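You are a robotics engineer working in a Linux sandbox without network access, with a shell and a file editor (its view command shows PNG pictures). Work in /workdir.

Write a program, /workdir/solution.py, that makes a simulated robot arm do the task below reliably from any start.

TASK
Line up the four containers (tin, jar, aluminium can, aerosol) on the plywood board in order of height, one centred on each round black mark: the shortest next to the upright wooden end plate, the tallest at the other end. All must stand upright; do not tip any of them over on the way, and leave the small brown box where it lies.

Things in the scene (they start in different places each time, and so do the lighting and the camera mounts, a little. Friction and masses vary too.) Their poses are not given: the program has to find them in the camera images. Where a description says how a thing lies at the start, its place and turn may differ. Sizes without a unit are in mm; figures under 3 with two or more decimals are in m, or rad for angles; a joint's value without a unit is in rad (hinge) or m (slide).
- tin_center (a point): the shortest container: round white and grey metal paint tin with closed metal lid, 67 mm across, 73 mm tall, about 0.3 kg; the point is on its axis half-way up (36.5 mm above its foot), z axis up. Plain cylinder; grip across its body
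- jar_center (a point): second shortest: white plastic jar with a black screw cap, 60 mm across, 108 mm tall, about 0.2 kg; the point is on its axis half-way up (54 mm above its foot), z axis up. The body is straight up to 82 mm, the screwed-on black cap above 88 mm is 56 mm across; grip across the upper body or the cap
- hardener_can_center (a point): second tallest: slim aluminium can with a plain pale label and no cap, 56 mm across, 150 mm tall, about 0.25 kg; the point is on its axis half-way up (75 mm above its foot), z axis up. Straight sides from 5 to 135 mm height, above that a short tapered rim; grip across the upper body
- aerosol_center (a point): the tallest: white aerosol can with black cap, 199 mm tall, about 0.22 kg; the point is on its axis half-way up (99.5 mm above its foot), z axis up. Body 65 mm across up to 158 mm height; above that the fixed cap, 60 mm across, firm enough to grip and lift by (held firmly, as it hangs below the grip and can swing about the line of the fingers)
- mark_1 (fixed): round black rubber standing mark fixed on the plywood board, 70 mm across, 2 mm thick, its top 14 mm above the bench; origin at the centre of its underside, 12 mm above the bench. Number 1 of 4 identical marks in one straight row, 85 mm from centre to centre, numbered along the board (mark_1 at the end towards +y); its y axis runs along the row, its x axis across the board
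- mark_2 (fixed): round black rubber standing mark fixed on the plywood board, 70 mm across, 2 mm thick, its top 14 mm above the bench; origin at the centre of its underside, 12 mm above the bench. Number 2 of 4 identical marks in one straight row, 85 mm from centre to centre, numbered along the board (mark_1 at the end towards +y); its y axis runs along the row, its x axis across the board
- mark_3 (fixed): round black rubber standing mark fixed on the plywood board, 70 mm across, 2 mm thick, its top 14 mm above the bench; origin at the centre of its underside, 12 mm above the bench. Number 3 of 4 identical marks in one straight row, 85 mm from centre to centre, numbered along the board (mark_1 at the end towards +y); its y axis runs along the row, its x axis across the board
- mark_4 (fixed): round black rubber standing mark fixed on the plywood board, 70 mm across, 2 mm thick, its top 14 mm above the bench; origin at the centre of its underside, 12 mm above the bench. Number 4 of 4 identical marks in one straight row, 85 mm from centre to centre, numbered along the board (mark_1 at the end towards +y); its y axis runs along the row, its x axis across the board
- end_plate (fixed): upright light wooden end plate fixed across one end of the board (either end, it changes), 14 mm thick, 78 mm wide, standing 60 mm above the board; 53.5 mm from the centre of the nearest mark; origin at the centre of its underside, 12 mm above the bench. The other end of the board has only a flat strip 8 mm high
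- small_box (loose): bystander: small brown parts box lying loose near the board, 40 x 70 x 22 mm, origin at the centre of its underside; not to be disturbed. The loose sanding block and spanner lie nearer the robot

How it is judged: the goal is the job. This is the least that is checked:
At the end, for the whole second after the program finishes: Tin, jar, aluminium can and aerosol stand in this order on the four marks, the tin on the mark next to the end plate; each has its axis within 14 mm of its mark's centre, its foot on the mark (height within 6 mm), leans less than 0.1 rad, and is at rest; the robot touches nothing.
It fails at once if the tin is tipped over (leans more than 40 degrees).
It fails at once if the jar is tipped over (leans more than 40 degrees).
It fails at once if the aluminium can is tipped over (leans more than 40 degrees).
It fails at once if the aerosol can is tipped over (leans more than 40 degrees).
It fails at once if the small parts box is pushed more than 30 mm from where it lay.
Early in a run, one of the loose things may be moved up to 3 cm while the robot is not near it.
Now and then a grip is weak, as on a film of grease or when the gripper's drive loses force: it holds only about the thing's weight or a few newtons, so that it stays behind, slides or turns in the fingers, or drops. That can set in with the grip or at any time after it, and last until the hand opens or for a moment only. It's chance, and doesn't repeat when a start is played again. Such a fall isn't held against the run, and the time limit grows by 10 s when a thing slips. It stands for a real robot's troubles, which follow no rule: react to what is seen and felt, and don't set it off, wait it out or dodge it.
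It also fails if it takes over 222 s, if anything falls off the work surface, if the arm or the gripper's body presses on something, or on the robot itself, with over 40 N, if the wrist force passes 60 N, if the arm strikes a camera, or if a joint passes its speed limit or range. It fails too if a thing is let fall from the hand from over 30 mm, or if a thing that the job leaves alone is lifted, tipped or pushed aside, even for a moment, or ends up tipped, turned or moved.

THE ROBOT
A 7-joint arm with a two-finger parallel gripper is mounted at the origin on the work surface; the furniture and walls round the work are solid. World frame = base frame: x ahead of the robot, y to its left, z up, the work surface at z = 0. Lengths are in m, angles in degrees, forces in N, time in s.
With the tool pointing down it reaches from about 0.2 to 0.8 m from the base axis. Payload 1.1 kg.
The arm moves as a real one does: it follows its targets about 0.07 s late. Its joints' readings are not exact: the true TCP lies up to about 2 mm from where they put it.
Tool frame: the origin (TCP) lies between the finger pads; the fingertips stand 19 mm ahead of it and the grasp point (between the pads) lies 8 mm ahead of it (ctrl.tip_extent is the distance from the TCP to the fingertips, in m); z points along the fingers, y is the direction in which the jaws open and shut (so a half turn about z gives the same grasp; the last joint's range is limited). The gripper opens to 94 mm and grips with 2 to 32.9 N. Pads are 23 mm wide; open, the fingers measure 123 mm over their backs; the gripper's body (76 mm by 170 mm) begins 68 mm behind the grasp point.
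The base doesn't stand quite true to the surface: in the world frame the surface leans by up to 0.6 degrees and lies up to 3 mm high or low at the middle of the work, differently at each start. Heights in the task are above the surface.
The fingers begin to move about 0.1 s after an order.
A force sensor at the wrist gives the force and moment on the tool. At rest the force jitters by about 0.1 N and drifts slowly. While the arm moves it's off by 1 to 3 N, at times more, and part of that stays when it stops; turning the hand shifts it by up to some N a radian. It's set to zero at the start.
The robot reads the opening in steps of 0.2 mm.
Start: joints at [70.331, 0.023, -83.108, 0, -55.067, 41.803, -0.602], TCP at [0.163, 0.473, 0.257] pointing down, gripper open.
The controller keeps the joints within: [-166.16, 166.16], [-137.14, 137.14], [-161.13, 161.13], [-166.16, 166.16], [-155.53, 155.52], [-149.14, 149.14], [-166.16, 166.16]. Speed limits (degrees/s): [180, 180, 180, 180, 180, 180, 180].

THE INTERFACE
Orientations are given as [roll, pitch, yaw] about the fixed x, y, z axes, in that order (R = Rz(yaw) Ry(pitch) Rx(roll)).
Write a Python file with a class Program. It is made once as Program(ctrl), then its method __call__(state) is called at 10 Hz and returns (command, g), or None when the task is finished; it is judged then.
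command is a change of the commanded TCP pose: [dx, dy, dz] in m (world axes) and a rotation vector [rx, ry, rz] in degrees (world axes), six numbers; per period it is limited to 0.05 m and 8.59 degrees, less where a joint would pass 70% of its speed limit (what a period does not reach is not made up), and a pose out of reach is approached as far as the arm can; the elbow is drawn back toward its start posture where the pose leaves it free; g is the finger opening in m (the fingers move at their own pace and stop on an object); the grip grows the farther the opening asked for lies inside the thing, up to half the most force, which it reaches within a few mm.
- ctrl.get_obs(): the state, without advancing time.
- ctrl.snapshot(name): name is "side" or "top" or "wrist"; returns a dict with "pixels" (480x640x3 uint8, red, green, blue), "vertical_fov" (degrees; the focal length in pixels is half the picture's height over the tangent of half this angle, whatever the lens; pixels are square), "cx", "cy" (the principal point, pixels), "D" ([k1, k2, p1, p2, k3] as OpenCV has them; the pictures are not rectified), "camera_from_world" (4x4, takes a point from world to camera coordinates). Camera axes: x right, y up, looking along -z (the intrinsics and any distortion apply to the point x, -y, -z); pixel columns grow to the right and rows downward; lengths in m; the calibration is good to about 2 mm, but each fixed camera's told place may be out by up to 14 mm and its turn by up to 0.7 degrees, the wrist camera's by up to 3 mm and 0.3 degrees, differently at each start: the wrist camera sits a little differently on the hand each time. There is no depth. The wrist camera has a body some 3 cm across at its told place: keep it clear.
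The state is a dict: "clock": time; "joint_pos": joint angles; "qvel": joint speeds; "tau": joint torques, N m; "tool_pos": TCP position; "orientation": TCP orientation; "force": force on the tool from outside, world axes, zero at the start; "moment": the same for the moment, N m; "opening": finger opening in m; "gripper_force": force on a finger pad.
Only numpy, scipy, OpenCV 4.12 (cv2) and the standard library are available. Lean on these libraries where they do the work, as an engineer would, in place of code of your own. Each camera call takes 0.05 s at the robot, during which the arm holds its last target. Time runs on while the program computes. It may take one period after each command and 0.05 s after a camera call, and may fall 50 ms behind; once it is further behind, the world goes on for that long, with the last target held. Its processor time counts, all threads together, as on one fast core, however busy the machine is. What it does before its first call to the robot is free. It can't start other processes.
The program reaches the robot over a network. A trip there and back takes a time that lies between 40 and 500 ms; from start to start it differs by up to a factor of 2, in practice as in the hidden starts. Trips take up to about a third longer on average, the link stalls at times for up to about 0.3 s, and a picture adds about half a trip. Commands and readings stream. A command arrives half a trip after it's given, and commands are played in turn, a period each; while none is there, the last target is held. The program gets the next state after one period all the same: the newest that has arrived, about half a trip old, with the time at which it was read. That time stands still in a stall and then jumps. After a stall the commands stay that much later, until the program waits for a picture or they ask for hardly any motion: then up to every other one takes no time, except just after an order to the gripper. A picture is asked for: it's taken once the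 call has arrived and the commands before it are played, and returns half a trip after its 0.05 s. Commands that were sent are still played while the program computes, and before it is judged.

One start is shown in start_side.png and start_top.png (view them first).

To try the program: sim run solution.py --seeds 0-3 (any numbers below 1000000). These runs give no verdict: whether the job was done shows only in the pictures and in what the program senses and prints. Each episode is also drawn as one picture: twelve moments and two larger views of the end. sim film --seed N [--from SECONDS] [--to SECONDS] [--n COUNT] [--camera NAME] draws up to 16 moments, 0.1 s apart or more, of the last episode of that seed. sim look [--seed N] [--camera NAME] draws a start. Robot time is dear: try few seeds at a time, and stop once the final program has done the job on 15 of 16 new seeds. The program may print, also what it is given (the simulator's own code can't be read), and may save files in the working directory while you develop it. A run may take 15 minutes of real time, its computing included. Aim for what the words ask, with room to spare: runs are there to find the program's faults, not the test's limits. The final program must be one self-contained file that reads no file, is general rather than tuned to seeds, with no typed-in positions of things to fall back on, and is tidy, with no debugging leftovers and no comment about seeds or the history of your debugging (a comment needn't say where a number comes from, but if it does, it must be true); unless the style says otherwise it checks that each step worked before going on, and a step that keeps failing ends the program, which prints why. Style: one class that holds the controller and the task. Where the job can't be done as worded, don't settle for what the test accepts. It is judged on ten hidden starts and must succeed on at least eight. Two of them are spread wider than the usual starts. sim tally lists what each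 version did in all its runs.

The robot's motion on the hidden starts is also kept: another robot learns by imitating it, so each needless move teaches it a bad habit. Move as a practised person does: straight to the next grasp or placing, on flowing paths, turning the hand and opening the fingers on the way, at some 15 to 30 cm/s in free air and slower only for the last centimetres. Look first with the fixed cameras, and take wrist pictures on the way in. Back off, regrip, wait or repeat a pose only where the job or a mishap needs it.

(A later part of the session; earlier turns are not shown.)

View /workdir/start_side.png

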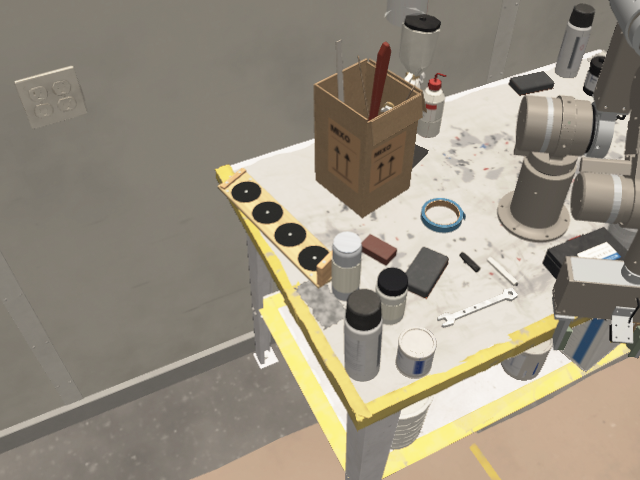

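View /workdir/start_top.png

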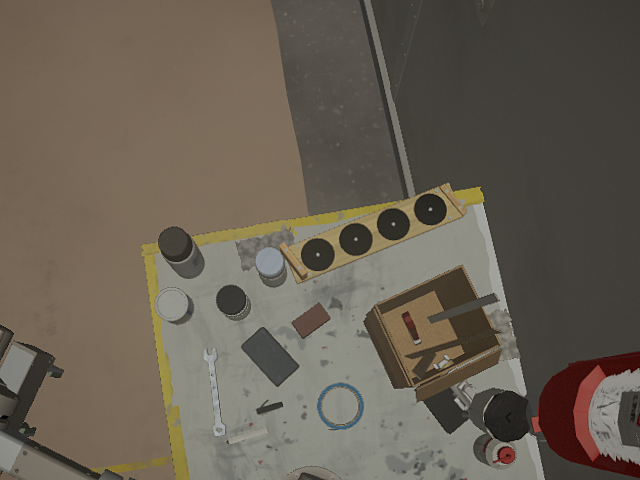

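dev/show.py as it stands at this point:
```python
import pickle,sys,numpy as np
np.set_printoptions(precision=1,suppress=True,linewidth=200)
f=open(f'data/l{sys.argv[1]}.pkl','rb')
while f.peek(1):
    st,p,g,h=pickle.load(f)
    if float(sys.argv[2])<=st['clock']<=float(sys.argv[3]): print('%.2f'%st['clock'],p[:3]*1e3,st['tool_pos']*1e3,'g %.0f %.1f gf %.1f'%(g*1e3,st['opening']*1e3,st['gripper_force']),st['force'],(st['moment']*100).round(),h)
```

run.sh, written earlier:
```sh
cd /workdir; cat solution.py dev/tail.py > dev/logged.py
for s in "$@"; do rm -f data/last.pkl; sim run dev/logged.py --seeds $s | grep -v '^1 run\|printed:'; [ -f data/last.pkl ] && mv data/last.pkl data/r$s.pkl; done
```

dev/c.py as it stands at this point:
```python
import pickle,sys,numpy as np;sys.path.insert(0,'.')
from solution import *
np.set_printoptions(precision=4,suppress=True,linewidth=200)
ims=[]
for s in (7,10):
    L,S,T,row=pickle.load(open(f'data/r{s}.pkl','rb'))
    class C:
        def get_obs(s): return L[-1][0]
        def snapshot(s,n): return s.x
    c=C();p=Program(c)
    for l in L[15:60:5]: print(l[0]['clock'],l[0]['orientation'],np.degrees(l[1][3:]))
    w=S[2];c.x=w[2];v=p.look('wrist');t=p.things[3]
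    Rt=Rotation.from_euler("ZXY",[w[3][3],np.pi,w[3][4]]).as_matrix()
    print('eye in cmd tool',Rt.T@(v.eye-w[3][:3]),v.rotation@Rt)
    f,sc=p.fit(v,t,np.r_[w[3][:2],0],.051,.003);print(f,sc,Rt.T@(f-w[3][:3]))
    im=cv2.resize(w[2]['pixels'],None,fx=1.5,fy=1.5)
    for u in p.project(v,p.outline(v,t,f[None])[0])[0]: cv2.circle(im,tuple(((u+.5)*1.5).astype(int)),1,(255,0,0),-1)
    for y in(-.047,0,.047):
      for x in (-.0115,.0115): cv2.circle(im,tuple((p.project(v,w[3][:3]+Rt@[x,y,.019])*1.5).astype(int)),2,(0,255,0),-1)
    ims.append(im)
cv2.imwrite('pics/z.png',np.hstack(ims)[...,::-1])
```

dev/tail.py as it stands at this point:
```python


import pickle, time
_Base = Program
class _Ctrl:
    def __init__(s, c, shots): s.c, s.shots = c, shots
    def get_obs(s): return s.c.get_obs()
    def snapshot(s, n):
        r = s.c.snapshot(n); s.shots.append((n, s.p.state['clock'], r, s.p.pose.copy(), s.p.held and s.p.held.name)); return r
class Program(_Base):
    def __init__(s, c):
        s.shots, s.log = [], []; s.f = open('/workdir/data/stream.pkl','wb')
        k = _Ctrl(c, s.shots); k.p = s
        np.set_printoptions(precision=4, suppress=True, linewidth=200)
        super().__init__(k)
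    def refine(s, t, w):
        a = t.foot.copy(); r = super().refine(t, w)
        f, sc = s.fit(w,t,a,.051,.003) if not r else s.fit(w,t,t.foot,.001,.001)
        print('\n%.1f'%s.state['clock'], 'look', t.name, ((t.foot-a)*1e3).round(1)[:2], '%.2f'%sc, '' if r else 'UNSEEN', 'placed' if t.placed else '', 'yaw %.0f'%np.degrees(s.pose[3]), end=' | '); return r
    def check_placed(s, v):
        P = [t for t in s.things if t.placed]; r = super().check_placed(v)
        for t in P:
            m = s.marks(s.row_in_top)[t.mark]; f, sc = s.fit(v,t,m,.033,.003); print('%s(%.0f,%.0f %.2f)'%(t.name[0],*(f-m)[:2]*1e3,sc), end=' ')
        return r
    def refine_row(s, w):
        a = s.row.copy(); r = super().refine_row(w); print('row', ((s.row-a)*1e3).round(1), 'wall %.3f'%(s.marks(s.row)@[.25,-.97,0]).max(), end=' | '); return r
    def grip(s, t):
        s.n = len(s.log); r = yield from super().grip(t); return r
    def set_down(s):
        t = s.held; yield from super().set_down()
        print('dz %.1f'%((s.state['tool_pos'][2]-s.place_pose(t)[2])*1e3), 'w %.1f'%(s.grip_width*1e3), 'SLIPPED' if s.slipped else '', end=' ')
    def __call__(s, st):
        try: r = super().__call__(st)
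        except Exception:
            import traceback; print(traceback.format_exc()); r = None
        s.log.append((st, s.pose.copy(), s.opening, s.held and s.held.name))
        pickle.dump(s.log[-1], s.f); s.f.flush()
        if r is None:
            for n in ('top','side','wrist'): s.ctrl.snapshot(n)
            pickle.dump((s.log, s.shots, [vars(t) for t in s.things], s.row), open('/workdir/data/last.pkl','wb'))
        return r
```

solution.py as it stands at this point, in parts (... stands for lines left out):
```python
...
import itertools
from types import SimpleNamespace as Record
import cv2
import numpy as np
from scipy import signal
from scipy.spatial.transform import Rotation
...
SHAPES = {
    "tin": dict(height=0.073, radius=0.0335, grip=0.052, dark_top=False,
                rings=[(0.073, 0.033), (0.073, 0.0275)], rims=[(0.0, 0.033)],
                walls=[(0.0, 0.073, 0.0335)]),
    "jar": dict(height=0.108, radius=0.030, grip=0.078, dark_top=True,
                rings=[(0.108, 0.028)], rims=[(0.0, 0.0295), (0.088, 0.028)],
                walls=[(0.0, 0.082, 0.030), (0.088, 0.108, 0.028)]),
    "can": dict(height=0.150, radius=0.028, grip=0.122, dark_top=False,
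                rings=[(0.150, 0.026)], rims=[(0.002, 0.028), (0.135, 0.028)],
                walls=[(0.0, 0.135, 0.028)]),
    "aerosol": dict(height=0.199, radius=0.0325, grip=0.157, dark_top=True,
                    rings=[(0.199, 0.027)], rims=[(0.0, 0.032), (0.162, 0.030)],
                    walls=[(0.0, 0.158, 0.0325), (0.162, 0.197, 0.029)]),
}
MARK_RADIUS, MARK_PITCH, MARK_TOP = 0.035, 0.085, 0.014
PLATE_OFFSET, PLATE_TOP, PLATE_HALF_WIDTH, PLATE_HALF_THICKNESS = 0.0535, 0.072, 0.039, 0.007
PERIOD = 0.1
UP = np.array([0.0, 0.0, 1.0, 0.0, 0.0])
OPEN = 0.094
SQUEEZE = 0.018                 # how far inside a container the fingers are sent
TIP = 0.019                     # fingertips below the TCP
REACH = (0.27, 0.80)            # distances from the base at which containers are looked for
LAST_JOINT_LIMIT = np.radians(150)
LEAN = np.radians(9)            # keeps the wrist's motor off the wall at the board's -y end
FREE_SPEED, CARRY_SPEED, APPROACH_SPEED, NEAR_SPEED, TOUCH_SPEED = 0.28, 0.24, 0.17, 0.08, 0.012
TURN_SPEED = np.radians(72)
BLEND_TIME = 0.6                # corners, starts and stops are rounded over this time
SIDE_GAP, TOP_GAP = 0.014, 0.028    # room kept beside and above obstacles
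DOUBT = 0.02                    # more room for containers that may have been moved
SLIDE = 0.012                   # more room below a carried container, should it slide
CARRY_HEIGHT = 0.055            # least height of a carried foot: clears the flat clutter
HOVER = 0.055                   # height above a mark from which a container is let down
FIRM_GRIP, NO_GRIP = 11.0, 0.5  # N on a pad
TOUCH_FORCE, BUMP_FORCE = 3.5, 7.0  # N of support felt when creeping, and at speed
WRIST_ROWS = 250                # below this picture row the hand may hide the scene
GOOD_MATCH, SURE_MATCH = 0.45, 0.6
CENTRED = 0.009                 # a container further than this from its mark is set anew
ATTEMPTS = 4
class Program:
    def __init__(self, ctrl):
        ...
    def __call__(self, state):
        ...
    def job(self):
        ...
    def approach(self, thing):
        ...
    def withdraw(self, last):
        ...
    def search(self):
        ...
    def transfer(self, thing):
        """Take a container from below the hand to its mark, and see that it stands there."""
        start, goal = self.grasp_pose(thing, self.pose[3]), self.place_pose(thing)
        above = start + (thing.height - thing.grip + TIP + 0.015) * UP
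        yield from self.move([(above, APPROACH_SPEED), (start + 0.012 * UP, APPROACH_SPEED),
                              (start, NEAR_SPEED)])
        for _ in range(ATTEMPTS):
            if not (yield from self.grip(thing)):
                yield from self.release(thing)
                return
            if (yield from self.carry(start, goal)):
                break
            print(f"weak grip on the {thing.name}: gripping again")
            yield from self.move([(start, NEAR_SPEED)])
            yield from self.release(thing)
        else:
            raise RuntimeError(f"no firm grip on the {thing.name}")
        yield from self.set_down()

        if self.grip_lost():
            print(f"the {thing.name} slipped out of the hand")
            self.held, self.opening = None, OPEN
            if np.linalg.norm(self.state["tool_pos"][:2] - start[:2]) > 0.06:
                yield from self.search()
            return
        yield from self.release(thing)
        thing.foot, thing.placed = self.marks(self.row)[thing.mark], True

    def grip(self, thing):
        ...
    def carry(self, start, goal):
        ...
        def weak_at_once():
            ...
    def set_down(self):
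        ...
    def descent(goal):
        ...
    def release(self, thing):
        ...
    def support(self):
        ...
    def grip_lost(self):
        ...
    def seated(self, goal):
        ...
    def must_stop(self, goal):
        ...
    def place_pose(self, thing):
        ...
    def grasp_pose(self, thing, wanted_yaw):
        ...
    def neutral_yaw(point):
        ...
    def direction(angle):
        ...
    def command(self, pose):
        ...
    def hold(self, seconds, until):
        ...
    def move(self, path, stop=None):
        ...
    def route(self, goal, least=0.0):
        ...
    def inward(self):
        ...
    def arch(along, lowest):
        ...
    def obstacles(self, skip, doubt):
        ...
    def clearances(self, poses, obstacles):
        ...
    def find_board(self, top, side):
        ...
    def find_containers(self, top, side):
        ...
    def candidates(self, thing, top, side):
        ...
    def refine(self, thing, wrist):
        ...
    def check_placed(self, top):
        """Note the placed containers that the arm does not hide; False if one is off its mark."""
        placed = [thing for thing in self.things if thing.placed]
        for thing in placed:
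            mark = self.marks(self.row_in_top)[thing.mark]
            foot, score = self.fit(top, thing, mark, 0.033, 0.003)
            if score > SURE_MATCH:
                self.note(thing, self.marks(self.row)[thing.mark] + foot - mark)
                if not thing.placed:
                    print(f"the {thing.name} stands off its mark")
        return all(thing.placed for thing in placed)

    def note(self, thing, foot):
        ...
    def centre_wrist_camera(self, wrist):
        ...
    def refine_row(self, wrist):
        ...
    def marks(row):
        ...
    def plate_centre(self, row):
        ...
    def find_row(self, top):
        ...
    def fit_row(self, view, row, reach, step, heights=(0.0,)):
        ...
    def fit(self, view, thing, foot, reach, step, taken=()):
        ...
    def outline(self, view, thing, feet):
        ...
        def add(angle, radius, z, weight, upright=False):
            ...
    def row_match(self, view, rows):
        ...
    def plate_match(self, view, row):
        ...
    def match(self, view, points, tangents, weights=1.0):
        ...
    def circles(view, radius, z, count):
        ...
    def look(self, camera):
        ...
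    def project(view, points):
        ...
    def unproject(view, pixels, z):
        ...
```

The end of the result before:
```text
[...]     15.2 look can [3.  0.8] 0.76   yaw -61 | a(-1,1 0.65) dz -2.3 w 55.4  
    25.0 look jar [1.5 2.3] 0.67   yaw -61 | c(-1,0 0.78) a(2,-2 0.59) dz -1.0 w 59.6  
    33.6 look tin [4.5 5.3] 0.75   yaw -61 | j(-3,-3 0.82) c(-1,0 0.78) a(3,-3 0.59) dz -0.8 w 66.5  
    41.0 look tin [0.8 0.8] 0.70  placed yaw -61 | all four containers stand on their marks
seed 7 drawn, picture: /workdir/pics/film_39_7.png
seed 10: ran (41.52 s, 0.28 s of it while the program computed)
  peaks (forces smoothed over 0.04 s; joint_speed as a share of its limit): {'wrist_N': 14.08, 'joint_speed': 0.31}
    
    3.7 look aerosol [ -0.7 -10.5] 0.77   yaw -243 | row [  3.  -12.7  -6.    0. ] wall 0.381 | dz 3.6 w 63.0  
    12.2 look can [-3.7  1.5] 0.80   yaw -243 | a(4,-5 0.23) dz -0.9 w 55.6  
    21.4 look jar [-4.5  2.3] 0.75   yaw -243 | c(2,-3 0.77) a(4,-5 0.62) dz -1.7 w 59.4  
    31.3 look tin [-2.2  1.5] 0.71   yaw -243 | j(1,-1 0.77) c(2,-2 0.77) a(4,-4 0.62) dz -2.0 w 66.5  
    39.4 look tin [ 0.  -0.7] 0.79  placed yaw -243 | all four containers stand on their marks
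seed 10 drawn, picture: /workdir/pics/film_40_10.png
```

```bash
cd /workdir; sim film --seed 10 --from 3.3 --to 6.3 --n 16 --camera wrist; python3 dev/show.py 10 4 6.5;python3 dev/show.py 10 9.2 11; sed -i 's/w=S\[2\]/w=S[3]/; s/for l in L\[15.*//; s/c=C();p=Program(c)/c=C();c.get_obs=lambda:L[0][0];p=Program(c);c.x=S[0][2];p.centre_wrist_camera(p.look("wrist"))/; s/np.r_\[w\[3\]\[:2\],0\],.051/np.r_[w[3][:2],0],.06/' dev/c.py; python3 dev/c.py
```

View /workdir/pics/part_6_10.png

View /workdir/pics/z.png

```text
picture: /workdir/pics/part_6_10.png
4.03 [354.8 265.4 239.1] [351.  280.  250.5] g 94 94.0 gf 0.0 [0.7 0.3 0.2] [2. 3. 1.] None
4.13 [357.2 257.4 228.7] [351.5 278.6 248.9] g 94 94.0 gf 0.0 [ 0.9  1.1 -0.2] [3. 2. 1.] None
4.23 [358.5 252.8 214.7] [352.8 274.3 244. ] g 94 94.0 gf 0.0 [0.3 1.4 0.3] [ 3. -1.  3.] None
4.33 [358.9 251.4 198.7] [354.7 266.4 236.9] g 94 94.0 gf 0.0 [-0.3  0.6  0.7] [2. 1. 1.] None
4.43 [359.  251.3 183.1] [356.7 258.  227.6] g 94 94.0 gf 0.0 [ 0.6 -1.3  0.3] [-1. -0.  1.] None
4.53 [359.  251.3 170.4] [358.6 252.9 214.9] g 94 94.0 gf 0.0 [-0.5 -0.8  0.6] [-1. -0.  0.] None
4.63 [359.  251.3 162.2] [359.1 251.2 200.6] g 94 94.0 gf 0.0 [ 0.2 -0.7 -0.1] [-0.  2.  2.] None
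4.73 [359.  251.3 158.3] [359.4 251.3 187.1] g 94 94.0 gf 0.0 [ 0.6 -0.4 -0.7] [2. 2. 0.] None
4.83 [359.  251.3 157.1] [359.4 251.2 173.7] g 94 94.0 gf 0.0 [1.4 0.1 0.9] [2. 2. 1.] None
4.93 [359.  251.3 157. ] [359.1 251.1 164.1] g 94 94.0 gf 0.0 [ 1.   0.9 -0.2] [2. 2. 1.] None
5.03 [359.  251.3 157. ] [359.2 251.1 159.5] g 47 94.0 gf 0.0 [-0.1 -0.8 -0.3] [2. 1. 1.] None
5.13 [359.  251.3 157. ] [359.5 251.3 158.3] g 47 94.0 gf 0.0 [ 0.1  0.  -0.3] [ 2.  1. -0.] None
5.23 [359.  251.3 157. ] [359.6 251.4 158.2] g 47 94.0 gf 0.0 [ 0.3 -0.1 -0. ] [2. 1. 0.] None
5.33 [359.  251.3 157. ] [359.6 251.4 158.2] g 47 88.3 gf 0.0 [ 0.3 -0.1  0.1] [ 2.  1. -1.] None
5.43 [359.  251.3 157. ] [359.5 251.3 158.1] g 47 70.3 gf 0.5 [-0.7 -0.5  0.8] [-12.  23.   4.] None
5.53 [359.  251.3 157.1] [359.9 251.5 158.1] g 47 63.0 gf 16.4 [0.5 0.2 0.3] [ 3. -5.  1.] aerosol
5.63 [359.  251.3 157.9] [359.9 251.5 158.1] g 47 63.0 gf 16.4 [0.5 0.2 0.4] [ 2. -6.  1.] aerosol
5.73 [359.  251.3 162.2] [359.9 251.5 158.1] g 47 63.0 gf 16.4 [0.5 0.2 0.5] [ 2. -6.  2.] aerosol
5.83 [359.  251.3 173. ] [359.9 251.6 158.1] g 47 63.0 gf 16.4 [0.4 0.2 0.5] [ 3. -5.  0.] aerosol
5.93 [359.2 250.9 190.7] [359.9 251.5 158.1] g 47 63.0 gf 16.3 [ 1.1  0.9 -0.1] [ 12. -23.   0.] aerosol
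6.03 [359.9 249.7 212.9] [358.3 250.5 158.4] g 47 63.0 gf 16.3 [ 1.1  1.3 -3.2] [ 6. -6.  0.] aerosol
6.13 [361.5 247.1 236.5] [356.1 249.  165.4] g 47 63.0 gf 16.3 [-0.3 -0.9 -5.2] [-5.  1.  0.] aerosol
6.23 [364.4 242.4 259.5] [357.4 249.9 184.6] g 47 63.0 gf 16.3 [ 0.1 -0.9 -3.2] [ 1. -2.  2.] aerosol
6.33 [368.7 235.3 281.6] [358.7 250.7 208.6] g 47 63.0 gf 16.3 [ 1.1  1.  -4.1] [ 0. -4.  1.] aerosol
6.43 [374.2 226.2 302.8] [359.6 249.7 232.5] g 47 63.0 gf 16.3 [-0.7 -0.7 -1.8] [3. 3. 2.] aerosol
9.29 [507.4  -4.9 192. ] [501.4  11.  212.7] g 47 63.0 gf 16.3 [ 0.7 -0.2 -3.7] [-1.  2.  1.] aerosol
9.39 [507.5  -5.2 186.1] [504.6   2.8 205.5] g 47 63.0 gf 16.3 [-0.1 -1.1 -2.6] [-6. -2.  1.] aerosol
9.49 [507.5  -5.2 181.1] [506.6  -2.7 198.7] g 47 63.0 gf 16.3 [ 0.4 -1.8 -3. ] [-5. -1. -0.] aerosol
9.59 [507.5  -5.2 177.5] [507.5  -4.9 192.6] g 47 63.0 gf 16.3 [ 0.4 -0.3 -2.9] [-3. -1.  0.] aerosol
9.69 [507.5  -5.2 175.4] [507.6  -5.2 187. ] g 47 63.0 gf 16.3 [-0.1  0.5 -2.5] [-2. -1.  1.] aerosol
9.79 [507.5  -5.2 174. ] [507.6  -5.2 182. ] g 47 63.0 gf 16.3 [ 0.3 -0.5 -2.4] [-1. -1.  0.] aerosol
9.89 [507.5  -5.2 172.8] [507.5  -5.2 178.4] g 47 63.0 gf 16.3 [ 0.2  0.3 -2.8] [-2. -2.  0.] aerosol
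9.99 [507.5  -5.2 171.6] [507.6  -5.2 176.2] g 47 63.0 gf 16.3 [ 0.   0.2 -2.8] [-1. -2.  1.] aerosol
10.09 [507.5  -5.2 170.4] [507.7  -5.2 174.9] g 47 63.0 gf 16.4 [-0.3 -0.3 -1.3] [-8.  2.  2.] aerosol
10.19 [507.5  -5.2 170.4] [508.3  -5.3 174.6] g 94 63.0 gf 16.5 [ 0.2 -1.2  2.1] [-28.  14.   5.] None
10.29 [507.5  -5.2 170.4] [508.7  -5.4 174.3] g 94 63.0 gf 16.7 [-0.1 -2.6  7. ] [-60.  37.   9.] None
10.39 [507.5  -5.2 170.4] [509.3  -5.7 174. ] g 94 63.0 gf 16.8 [ 0.6 -3.   8.6] [-70.  37.  12.] None
10.49 [507.5  -5.2 170.6] [509.2  -5.7 173.1] g 94 68.5 gf 0.0 [ 1.3 -0.6  0.2] [-1. -1.  1.] None
10.59 [507.5  -5.2 173.3] [508.1  -5.6 171.3] g 94 86.5 gf 0.0 [ 0.4  0.4 -0.5] [3. 2. 1.] None
10.68 [507.5  -5.2 182.8] [508.   -5.7 171. ] g 94 92.9 gf 0.0 [ 0.4  0.1 -0.1] [1. 1. 0.] None
10.79 [507.4  -5.  201.1] [508.   -5.7 171. ] g 94 93.9 gf 0.0 [0.5 0.1 0. ] [2. 1. 1.] None
10.89 [505.8  -2.8 223.6] [507.3  -5.6 171. ] g 94 94.0 gf 0.0 [ 0.2  0.3 -0.4] [ 1. -3.  0.] None
10.99 [500.2   5.1 241.6] [504.7  -5.6 175.8] g 94 94.0 gf 0.0 [ 0.9  0.6 -2.4] [1. 1. 2.] None
eye in cmd tool [-0.0749 -0.0032 -0.1376] [[-0.0008 -1.     -0.0032]
 [ 0.9631  0.0001 -0.2693]
 [ 0.2693 -0.0032  0.9631]]
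[0.4061 0.1444 0.    ] 0.5782057280508446 [-0.0555 -0.0008  0.2433]
eye in cmd tool [-0.0725 -0.0053 -0.1376] [[-0.0038 -1.      0.0054]
 [ 0.9621 -0.0052 -0.2727]
 [ 0.2727  0.0042  0.9621]]
[0.3589 0.2512 0.    ] 0.7639942950538693 [-0.0291 -0.0055  0.249 ]
```

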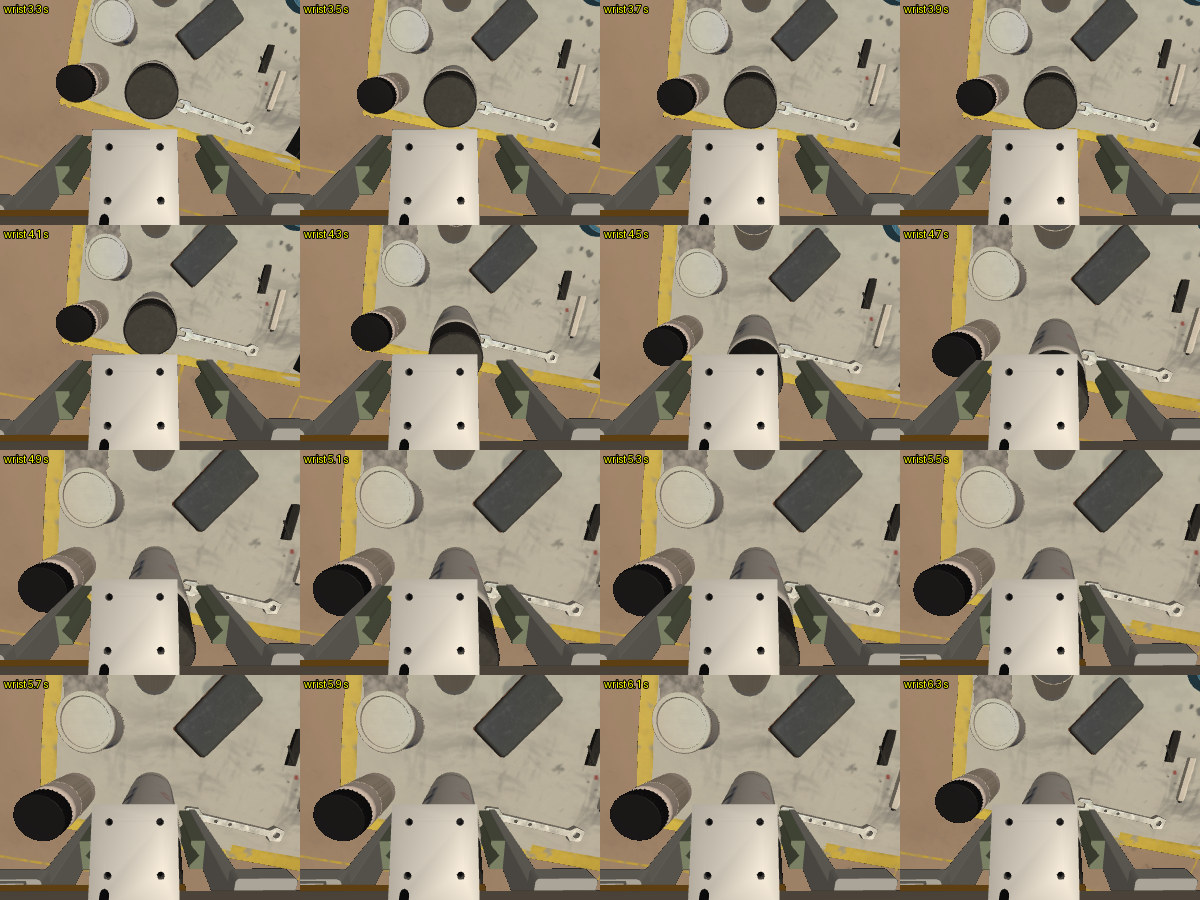

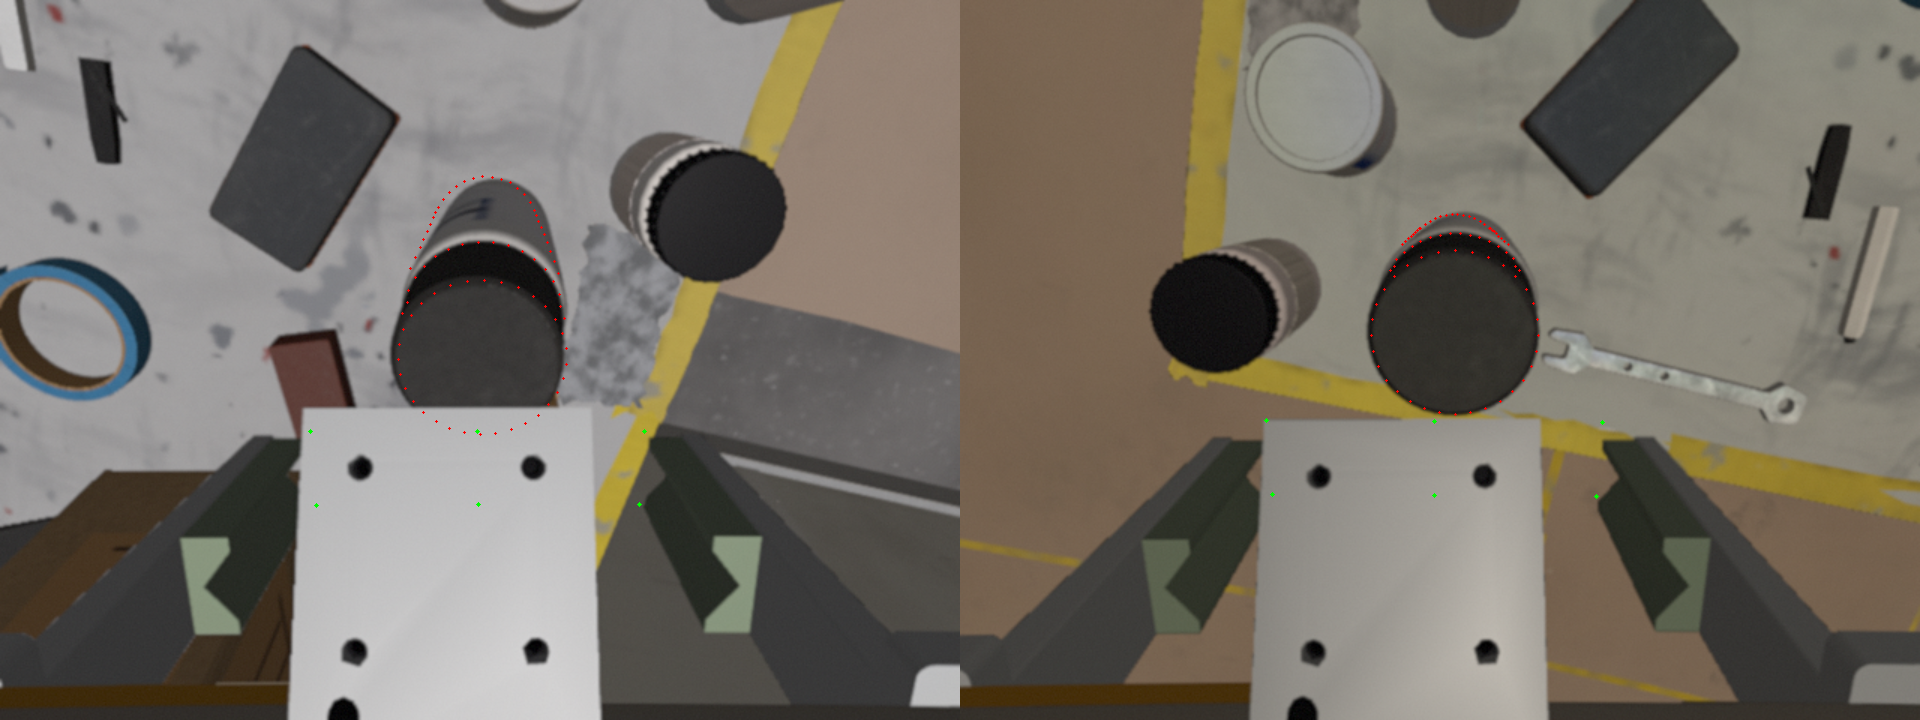

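```bash
cd /workdir; cat > dev/e.py <<'E'
import pickle,sys,numpy as np,copy;sys.path.insert(0,'.')
from solution import *
np.set_printoptions(precision=1,suppress=True,linewidth=200)
ims=[]
for s in (0,1,3,4,5,6,7,8,9,10,11,12):
    L,S,T,row=pickle.load(open(f'data/r{s}.pkl','rb'))
    class C:
        def get_obs(s): return L[0][0]
        def snapshot(s,n): return s.x
    c=C();p=Program(c)
    w=[w for w in S if w[0]=='wrist' and w[1]>1.5][0];c.x=w[2];v=p.look('wrist');t=p.things[3]
    f,sc=p.fit(v,t,np.r_[w[3][:2],0],.06,.003)
    cap=Record(rings=t.rings,rims=t.rims[1:],walls=t.walls[1:]);body=Record(rings=[],rims=t.rims[:1],walls=t.walls[:1])
    a,sa=p.fit(v,cap,f,.008,.001);b,sb=p.fit(v,body,f,.008,.001)
    print(s,round(sc,2),v.rotation[:2]@(a-f)*1e3,round(sa,2),v.rotation[:2]@(b-f)*1e3,round(sb,2),np.median([l[0]['opening'] for l in L if l[3]=='aerosol']).round(4))
    u0=p.project(v,f+[0,0,.16]).astype(int)
    im=cv2.resize(np.clip(w[2]['pixels']*1.6,0,255).astype('u1'),None,fx=3,fy=3,interpolation=2)
    for u in p.project(v,p.outline(v,t,f[None])[0])[0]: cv2.circle(im,tuple(((u+.5)*3).astype(int)),1,(255,0,0),-1)
    ims.append(im[u0[1]*3-330:u0[1]*3+150,u0[0]*3-240:u0[0]*3+240])
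cv2.imwrite('pics/z.png',np.vstack([np.hstack(ims[i:i+4]) for i in (0,4,8)])[...,::-1])
E
python3 dev/e.py
```

View /workdir/pics/z.png

```text
0 0.74 [-0.7 -0.3] 0.85 [ 2.8 -1.1] 0.69 0.0586
1 0.69 [-0.1 -0.9] 0.79 [-0.6  2.7] 0.82 0.058
3 0.76 [ 0.4 -0.6] 0.88 [0.1 3.1] 0.86 0.0572
4 0.74 [ 0.7 -0.8] 0.83 [-2.6  0.7] 0.79 0.058
5 0.64 [ 0.9 -1.7] 0.86 [-0.2  4. ] 0.78 0.0582
6 0.73 [ 0.7 -0.2] 0.85 [-3.6  1.7] 0.76 0.0584
7 0.58 [-0.9 -1.3] 0.84 [4.4 0.7] 0.71 0.0643
8 0.75 [0.6 0.4] 0.88 [ 2.8 -3.4] 0.86 0.058
9 0.62 [-0.9 -0.8] 0.78 [ 4.1 -0.3] 0.75 0.0576
10 0.77 [ 0.1 -0.2] 0.84 [ 3.4 -1.6] 0.79 0.063
11 0.71 [ 1.5 -0.1] 0.83 [-2.6 -0.4] 0.84 0.0574
12 0.71 [-0.1 -0.3] 0.85 [-2.8 -6.5] 0.76 0.0576
```

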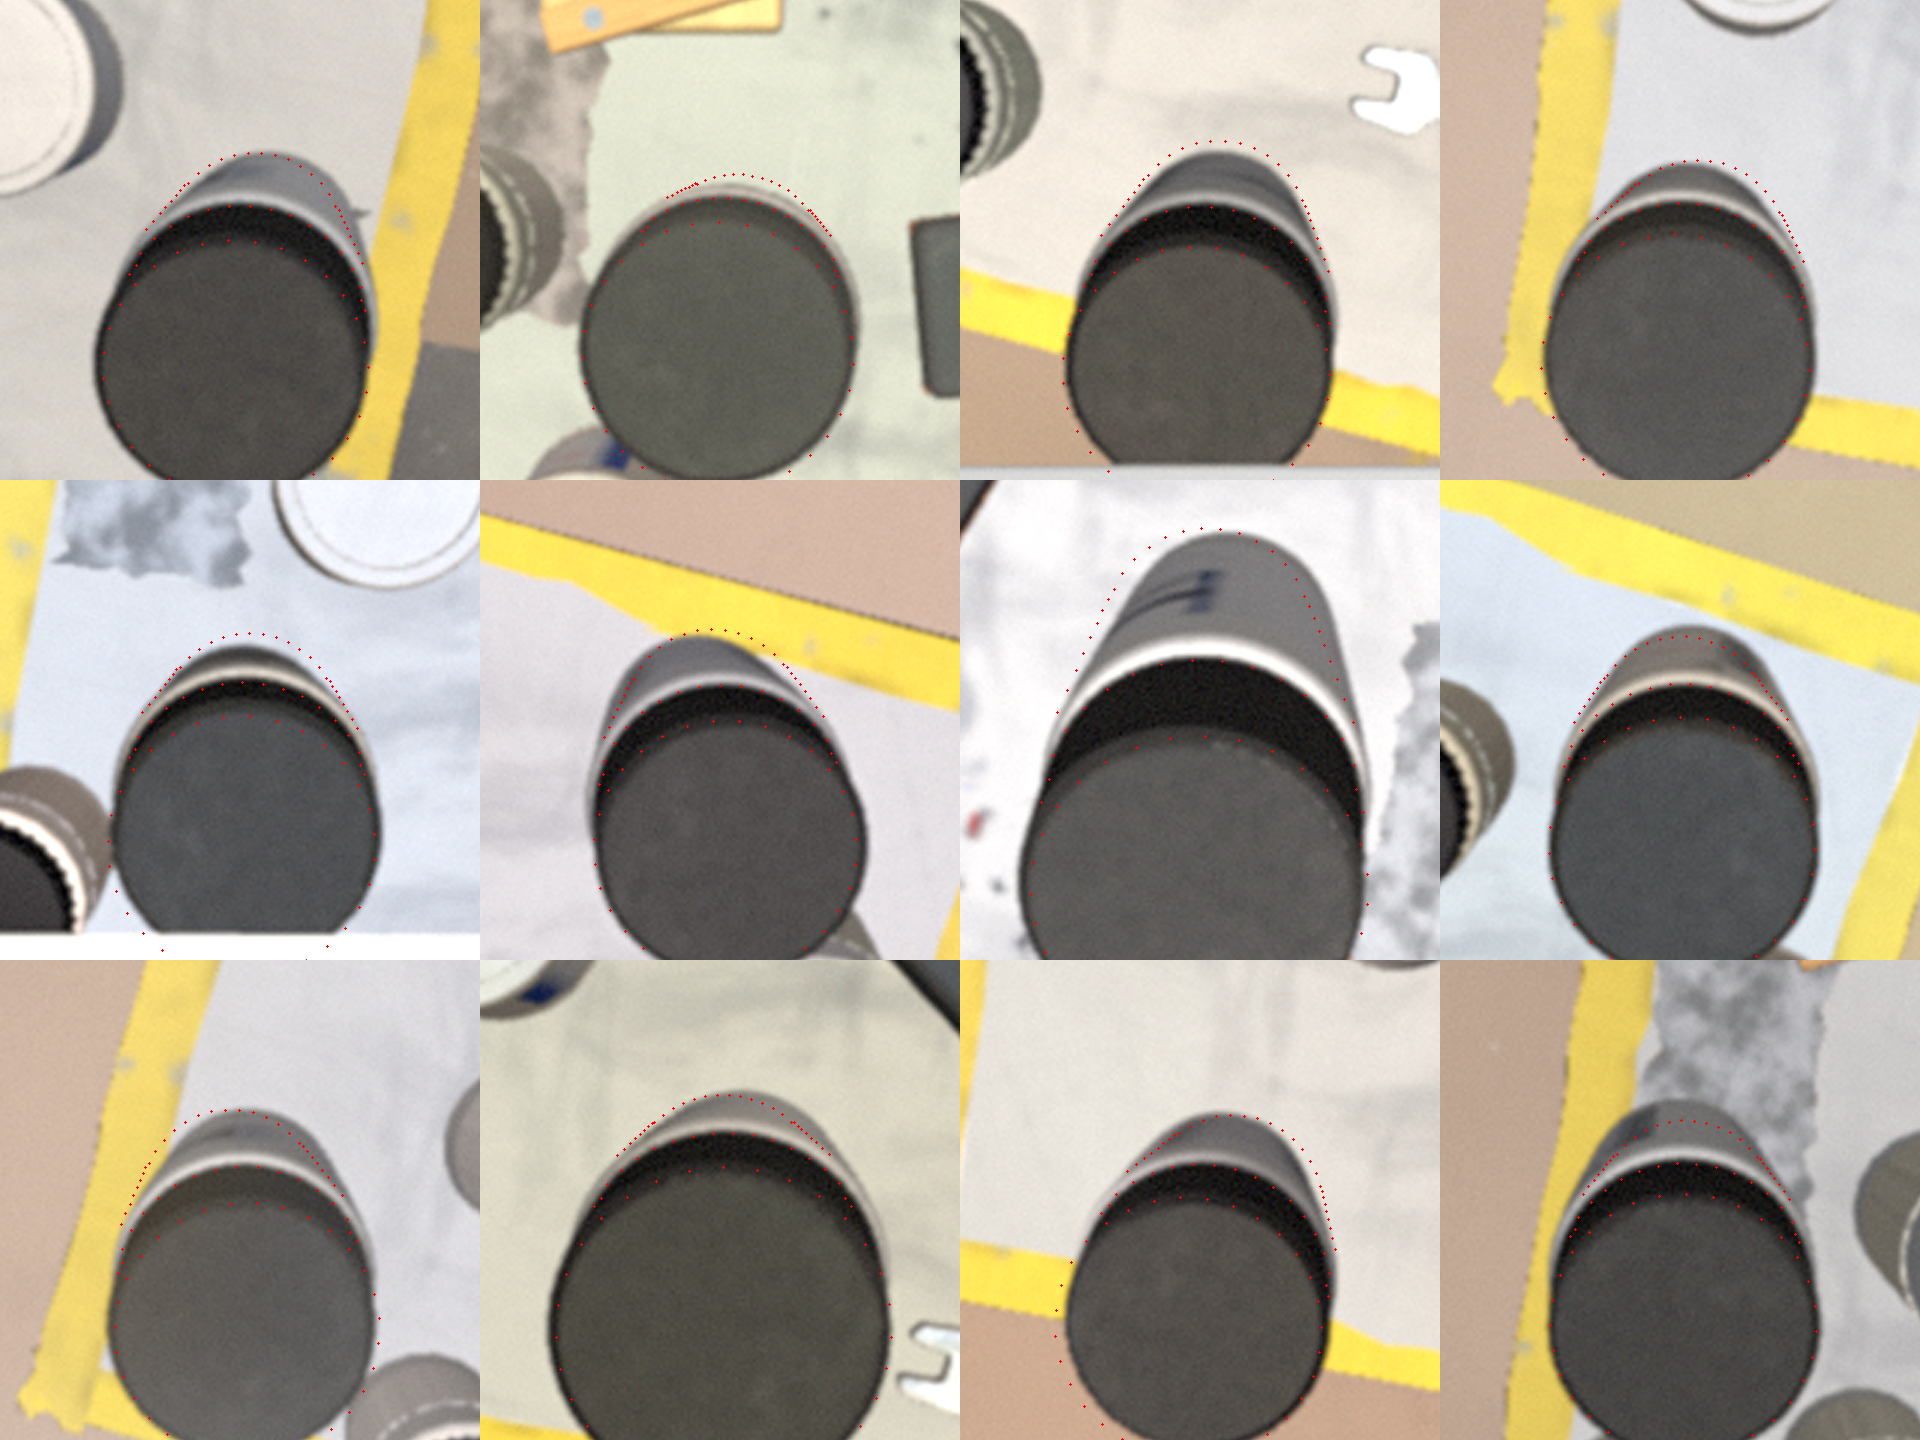

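```bash
cd /workdir; python3 - <<'E'
s=open('solution.py').read()
def rep(a,b):
    global s
    assert s.count(a)==1,(s.count(a),a)
    s=s.replace(a,b)
rep('''            if score > SURE_MATCH:
                self.note''','''            if score > (GOOD_MATCH if np.linalg.norm(foot - mark) < CENTRED else SURE_MATCH):
                self.note''')
rep('''        thing.foot, thing.placed = self.marks(self.row)[thing.mark], True
''','''        # A container that has slipped may have turned in the hand: it gets a close look first.
        thing.foot, thing.placed = self.marks(self.row)[thing.mark], not self.slipped
''')
open('solution.py','w').write(s)
t=open('dev/tail.py').read()
t=t.replace("        s.log.append((st","""        if s.row is not None and s.things[0].foot is not None:
            q = np.r_[st['tool_pos'], np.radians(st['orientation'][2]), 0][None]
            ob = s.obstacles(s.held, 0.); ob = ob[np.linalg.norm(ob[:,:2]-q[0,:2],axis=1)>(0 if s.held else .012)]
            g, h = s.clearances(q, ob); h = h.copy()
            if s.held: h[:,4] -= SLIDE
            v = q[0,2]-h; c = np.where((g[0]>0)&(v>0), np.hypot(g[0],v), np.maximum(g[0], v)); k = np.unravel_index(c.argmin(), c.shape)
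            s.cl = getattr(s,'cl',[]) + [(round(c.min()*1e3,1), round(st['clock'],1), int(k[0]), int(k[1]), s.held and s.held.name)]
        if r is None: print('clear', [tuple(map(str,x)) for x in sorted(s.cl, key=lambda x:x[0])[:3]])
        s.log.append((st""")
open('dev/tail.py','w').write(t)
E
sed -i "s/grep -v '^1 run/grep -v 'drawn\\\\|^ *\$\\\\|^1 run/" dev/run.sh; bash dev/run.sh 2 13 14 15 16 17
```

```text
seed 2: ran (42.87 s, 0.29 s of it while the program computed)
  peaks (forces smoothed over 0.04 s; joint_speed as a share of its limit): {'wrist_N': 24.59, 'joint_speed': 0.44}
    3.3 look aerosol [-12.7 -18.7] 0.68   yaw -63 | row [-12.8 -16.7  -6.    0. ] wall 0.379 | dz -2.6 w 64.2  
    15.2 look can [-1.5 -4.5] 0.69   yaw -63 | a(-1,0 0.74) dz -2.1 w 55.8  
    24.7 look jar [ 6.8 26.3] 0.61   yaw -63 | c(0,0 0.80) a(-1,-1 0.73) dz -0.5 w 59.8  
    33.0 look tin [0.8 0.8] 0.74   yaw -63 | j(1,-2 0.83) c(0,0 0.80) a(-1,-1 0.73) dz -0.5 w 66.3  
    40.2 look tin [0.8 0. ] 0.66  placed yaw -63 | all four containers stand on their marks
    clear [('12.6', '37.3', '5', '4', 'tin'), ('12.6', '37.7', '5', '4', 'tin'), ('12.7', '37.2', '5', '4', 'tin')]
seed 13: ran (45.9 s, 0.29 s of it while the program computed)
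  peaks (forces smoothed over 0.04 s; joint_speed as a share of its limit): {'wrist_N': 18.55, 'joint_speed': 0.38}
    3.1 look aerosol [-2.2 -0.7] 0.68   yaw -62 | the fingers did not close on the aerosol
    6.5 look aerosol [ 20.3 -21.7] 0.64   yaw -62 | row [-3.2  0.3  0.  -5. ] wall 0.350 | dz 0.4 w 64.0 SLIPPED 
    18.2 look aerosol [3.  5.3] 0.69  placed yaw -63 | 
    20.5 look can [ 2.3 -2.2] 0.76   yaw -63 | a(-1,3 0.73) dz -0.6 w 55.8  
    29.3 look jar [ 0.8 -1.5] 0.73   yaw -63 | c(-2,-0 0.79) a(1,3 0.72) dz -1.2 w 59.6  
    37.3 look tin [ 2.3 -1.5] 0.76   yaw -63 | j(1,-1 0.84) c(-2,-0 0.79) a(1,3 0.71) dz 0.3 w 66.5  
    43.7 look tin [0. 0.] 0.66  placed yaw -63 | all four containers stand on their marks
    clear [('12.6', '41.0', '5', '4', 'tin'), ('12.7', '41.1', '5', '4', 'tin'), ('12.9', '41.5', '5', '4', 'tin')]
seed 14: ran (55.54 s, 0.28 s of it while the program computed)
  peaks (forces smoothed over 0.04 s; joint_speed as a share of its limit): {'wrist_N': 18.29, 'joint_speed': 0.33}
    4.1 look aerosol [-4.5 -2.2] 0.56   yaw -242 | row [-5.5 -5.5  0.   0. ] wall 0.384 | dz 2.7 w 64.0  
    13.8 look can [1.5 3.8] 0.67   yaw -242 | the aerosol stands off its mark
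    a(-14,2 0.82) 
    17.9 look aerosol [0.8 0. ] 0.59   yaw -242 | dz 1.1 w 64.3  
    24.4 look can [0.8 0. ] 0.66   yaw -242 | a(-2,1 0.87) weak grip on the can: gripping again
    a(-2,1 0.86) dz 1.9 w 55.2  
    35.2 look jar [2.3 0. ] 0.73   yaw -267 | c(2,-1 0.80) a(-3,-0 0.45) dz 2.3 w 59.4  
    44.8 look tin [3.  3.8] 0.75   yaw -242 | j(0,3 0.77) c(2,-1 0.80) a(-2,1 0.87) dz 3.4 w 66.1  
    53.1 look tin [0.8 0. ] 0.75  placed yaw -242 | all four containers stand on their marks
    clear [('-32.5', '21.7', '3', '0', 'None'), ('-32.5', '21.8', '3', '0', 'None'), ('-32.5', '21.9', '3', '0', 'None')]
seed 15: ran (39.34 s, 0.27 s of it while the program computed)
  peaks (forces smoothed over 0.04 s; joint_speed as a share of its limit): {'wrist_N': 19.08, 'joint_speed': 0.36}
    3.3 look aerosol [ 1.5 -9. ] 0.63   yaw -64 | row [  2.8 -12.   -6.   -5. ] wall 0.354 | dz -2.8 w 64.0  
    14.2 look can [0. 0.] 0.72   yaw -89 | a(0,-2 0.66) dz -1.1 w 55.2  
    22.3 look jar [-12.7 -23.2] 0.72   yaw -44 | c(0,-0 0.75) a(-2,0 0.67) dz -0.5 w 59.6  
    30.2 look tin [0.8 2.3] 0.73   yaw -64 | j(-1,-0 0.82) c(0,-0 0.76) a(-2,0 0.67) dz -0.5 w 66.3  
    37.0 look tin [0.  0.8] 0.64  placed yaw -64 | all four containers stand on their marks
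    clear [('12.5', '34.3', '5', '4', 'tin'), ('12.6', '34.6', '5', '4', 'tin'), ('12.6', '34.7', '5', '4', 'tin')]
seed 16: ran (37.29 s, 0.3 s of it while the program computed)
  peaks (forces smoothed over 0.04 s; joint_speed as a share of its limit): {'wrist_N': 15.41, 'joint_speed': 0.54}
    2.9 look aerosol [ 0.  11.3] 0.61   yaw -62 | row [ 0.2 11.3  3.   0. ] wall 0.372 | dz 2.6 w 64.2  
    13.5 look can [ 0.  -1.5] 0.78   yaw -62 | a(-1,1 0.68) dz 2.2 w 55.4  
    21.8 look jar [-4.5 -2.2] 0.64   yaw -132 | c(1,1 0.77) a(-2,1 0.61) dz 2.2 w 59.4  
    28.9 look tin [ 3.  31.5] 0.75   yaw -62 | j(1,1 0.82) c(1,1 0.77) a(-1,1 0.62) dz 1.3 w 66.1  
    35.2 look tin [ 0.8 -0.7] 0.67  placed yaw -62 | all four containers stand on their marks
    clear [('12.9', '32.7', '5', '4', 'tin'), ('13.1', '32.8', '5', '4', 'tin'), ('13.1', '33.1', '5', '4', 'tin')]
seed 17: ran (41.44 s, 0.28 s of it while the program computed)
  peaks (forces smoothed over 0.04 s; joint_speed as a share of its limit): {'wrist_N': 18.89, 'joint_speed': 0.23}
    3.3 look aerosol [13.5  3. ] 0.74   yaw -211 | row [12.3  0.8  0.   0. ] wall 0.386 | dz 0.1 w 63.8  
    11.7 look can [12.  19.5] 0.78   yaw -241 | a(0,-2 0.73) dz 1.1 w 55.4  
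    20.9 look jar [-3.7  3. ] 0.68   yaw -241 | c(1,-4 0.76) a(2,-2 0.75) dz -1.9 w 59.8  
    31.1 look tin [-2.2  5.3] 0.77   yaw -241 | j(-3,-2 0.75) c(1,-4 0.76) a(1,-2 0.73) dz 0.7 w 66.3  
    39.3 look tin [0. 0.] 0.81  placed yaw -241 | all four containers stand on their marks
    clear [('13.3', '37.5', '5', '4', 'tin'), ('13.3', '37.6', '5', '4', 'tin'), ('13.6', '37.0', '5', '4', 'tin')]
```

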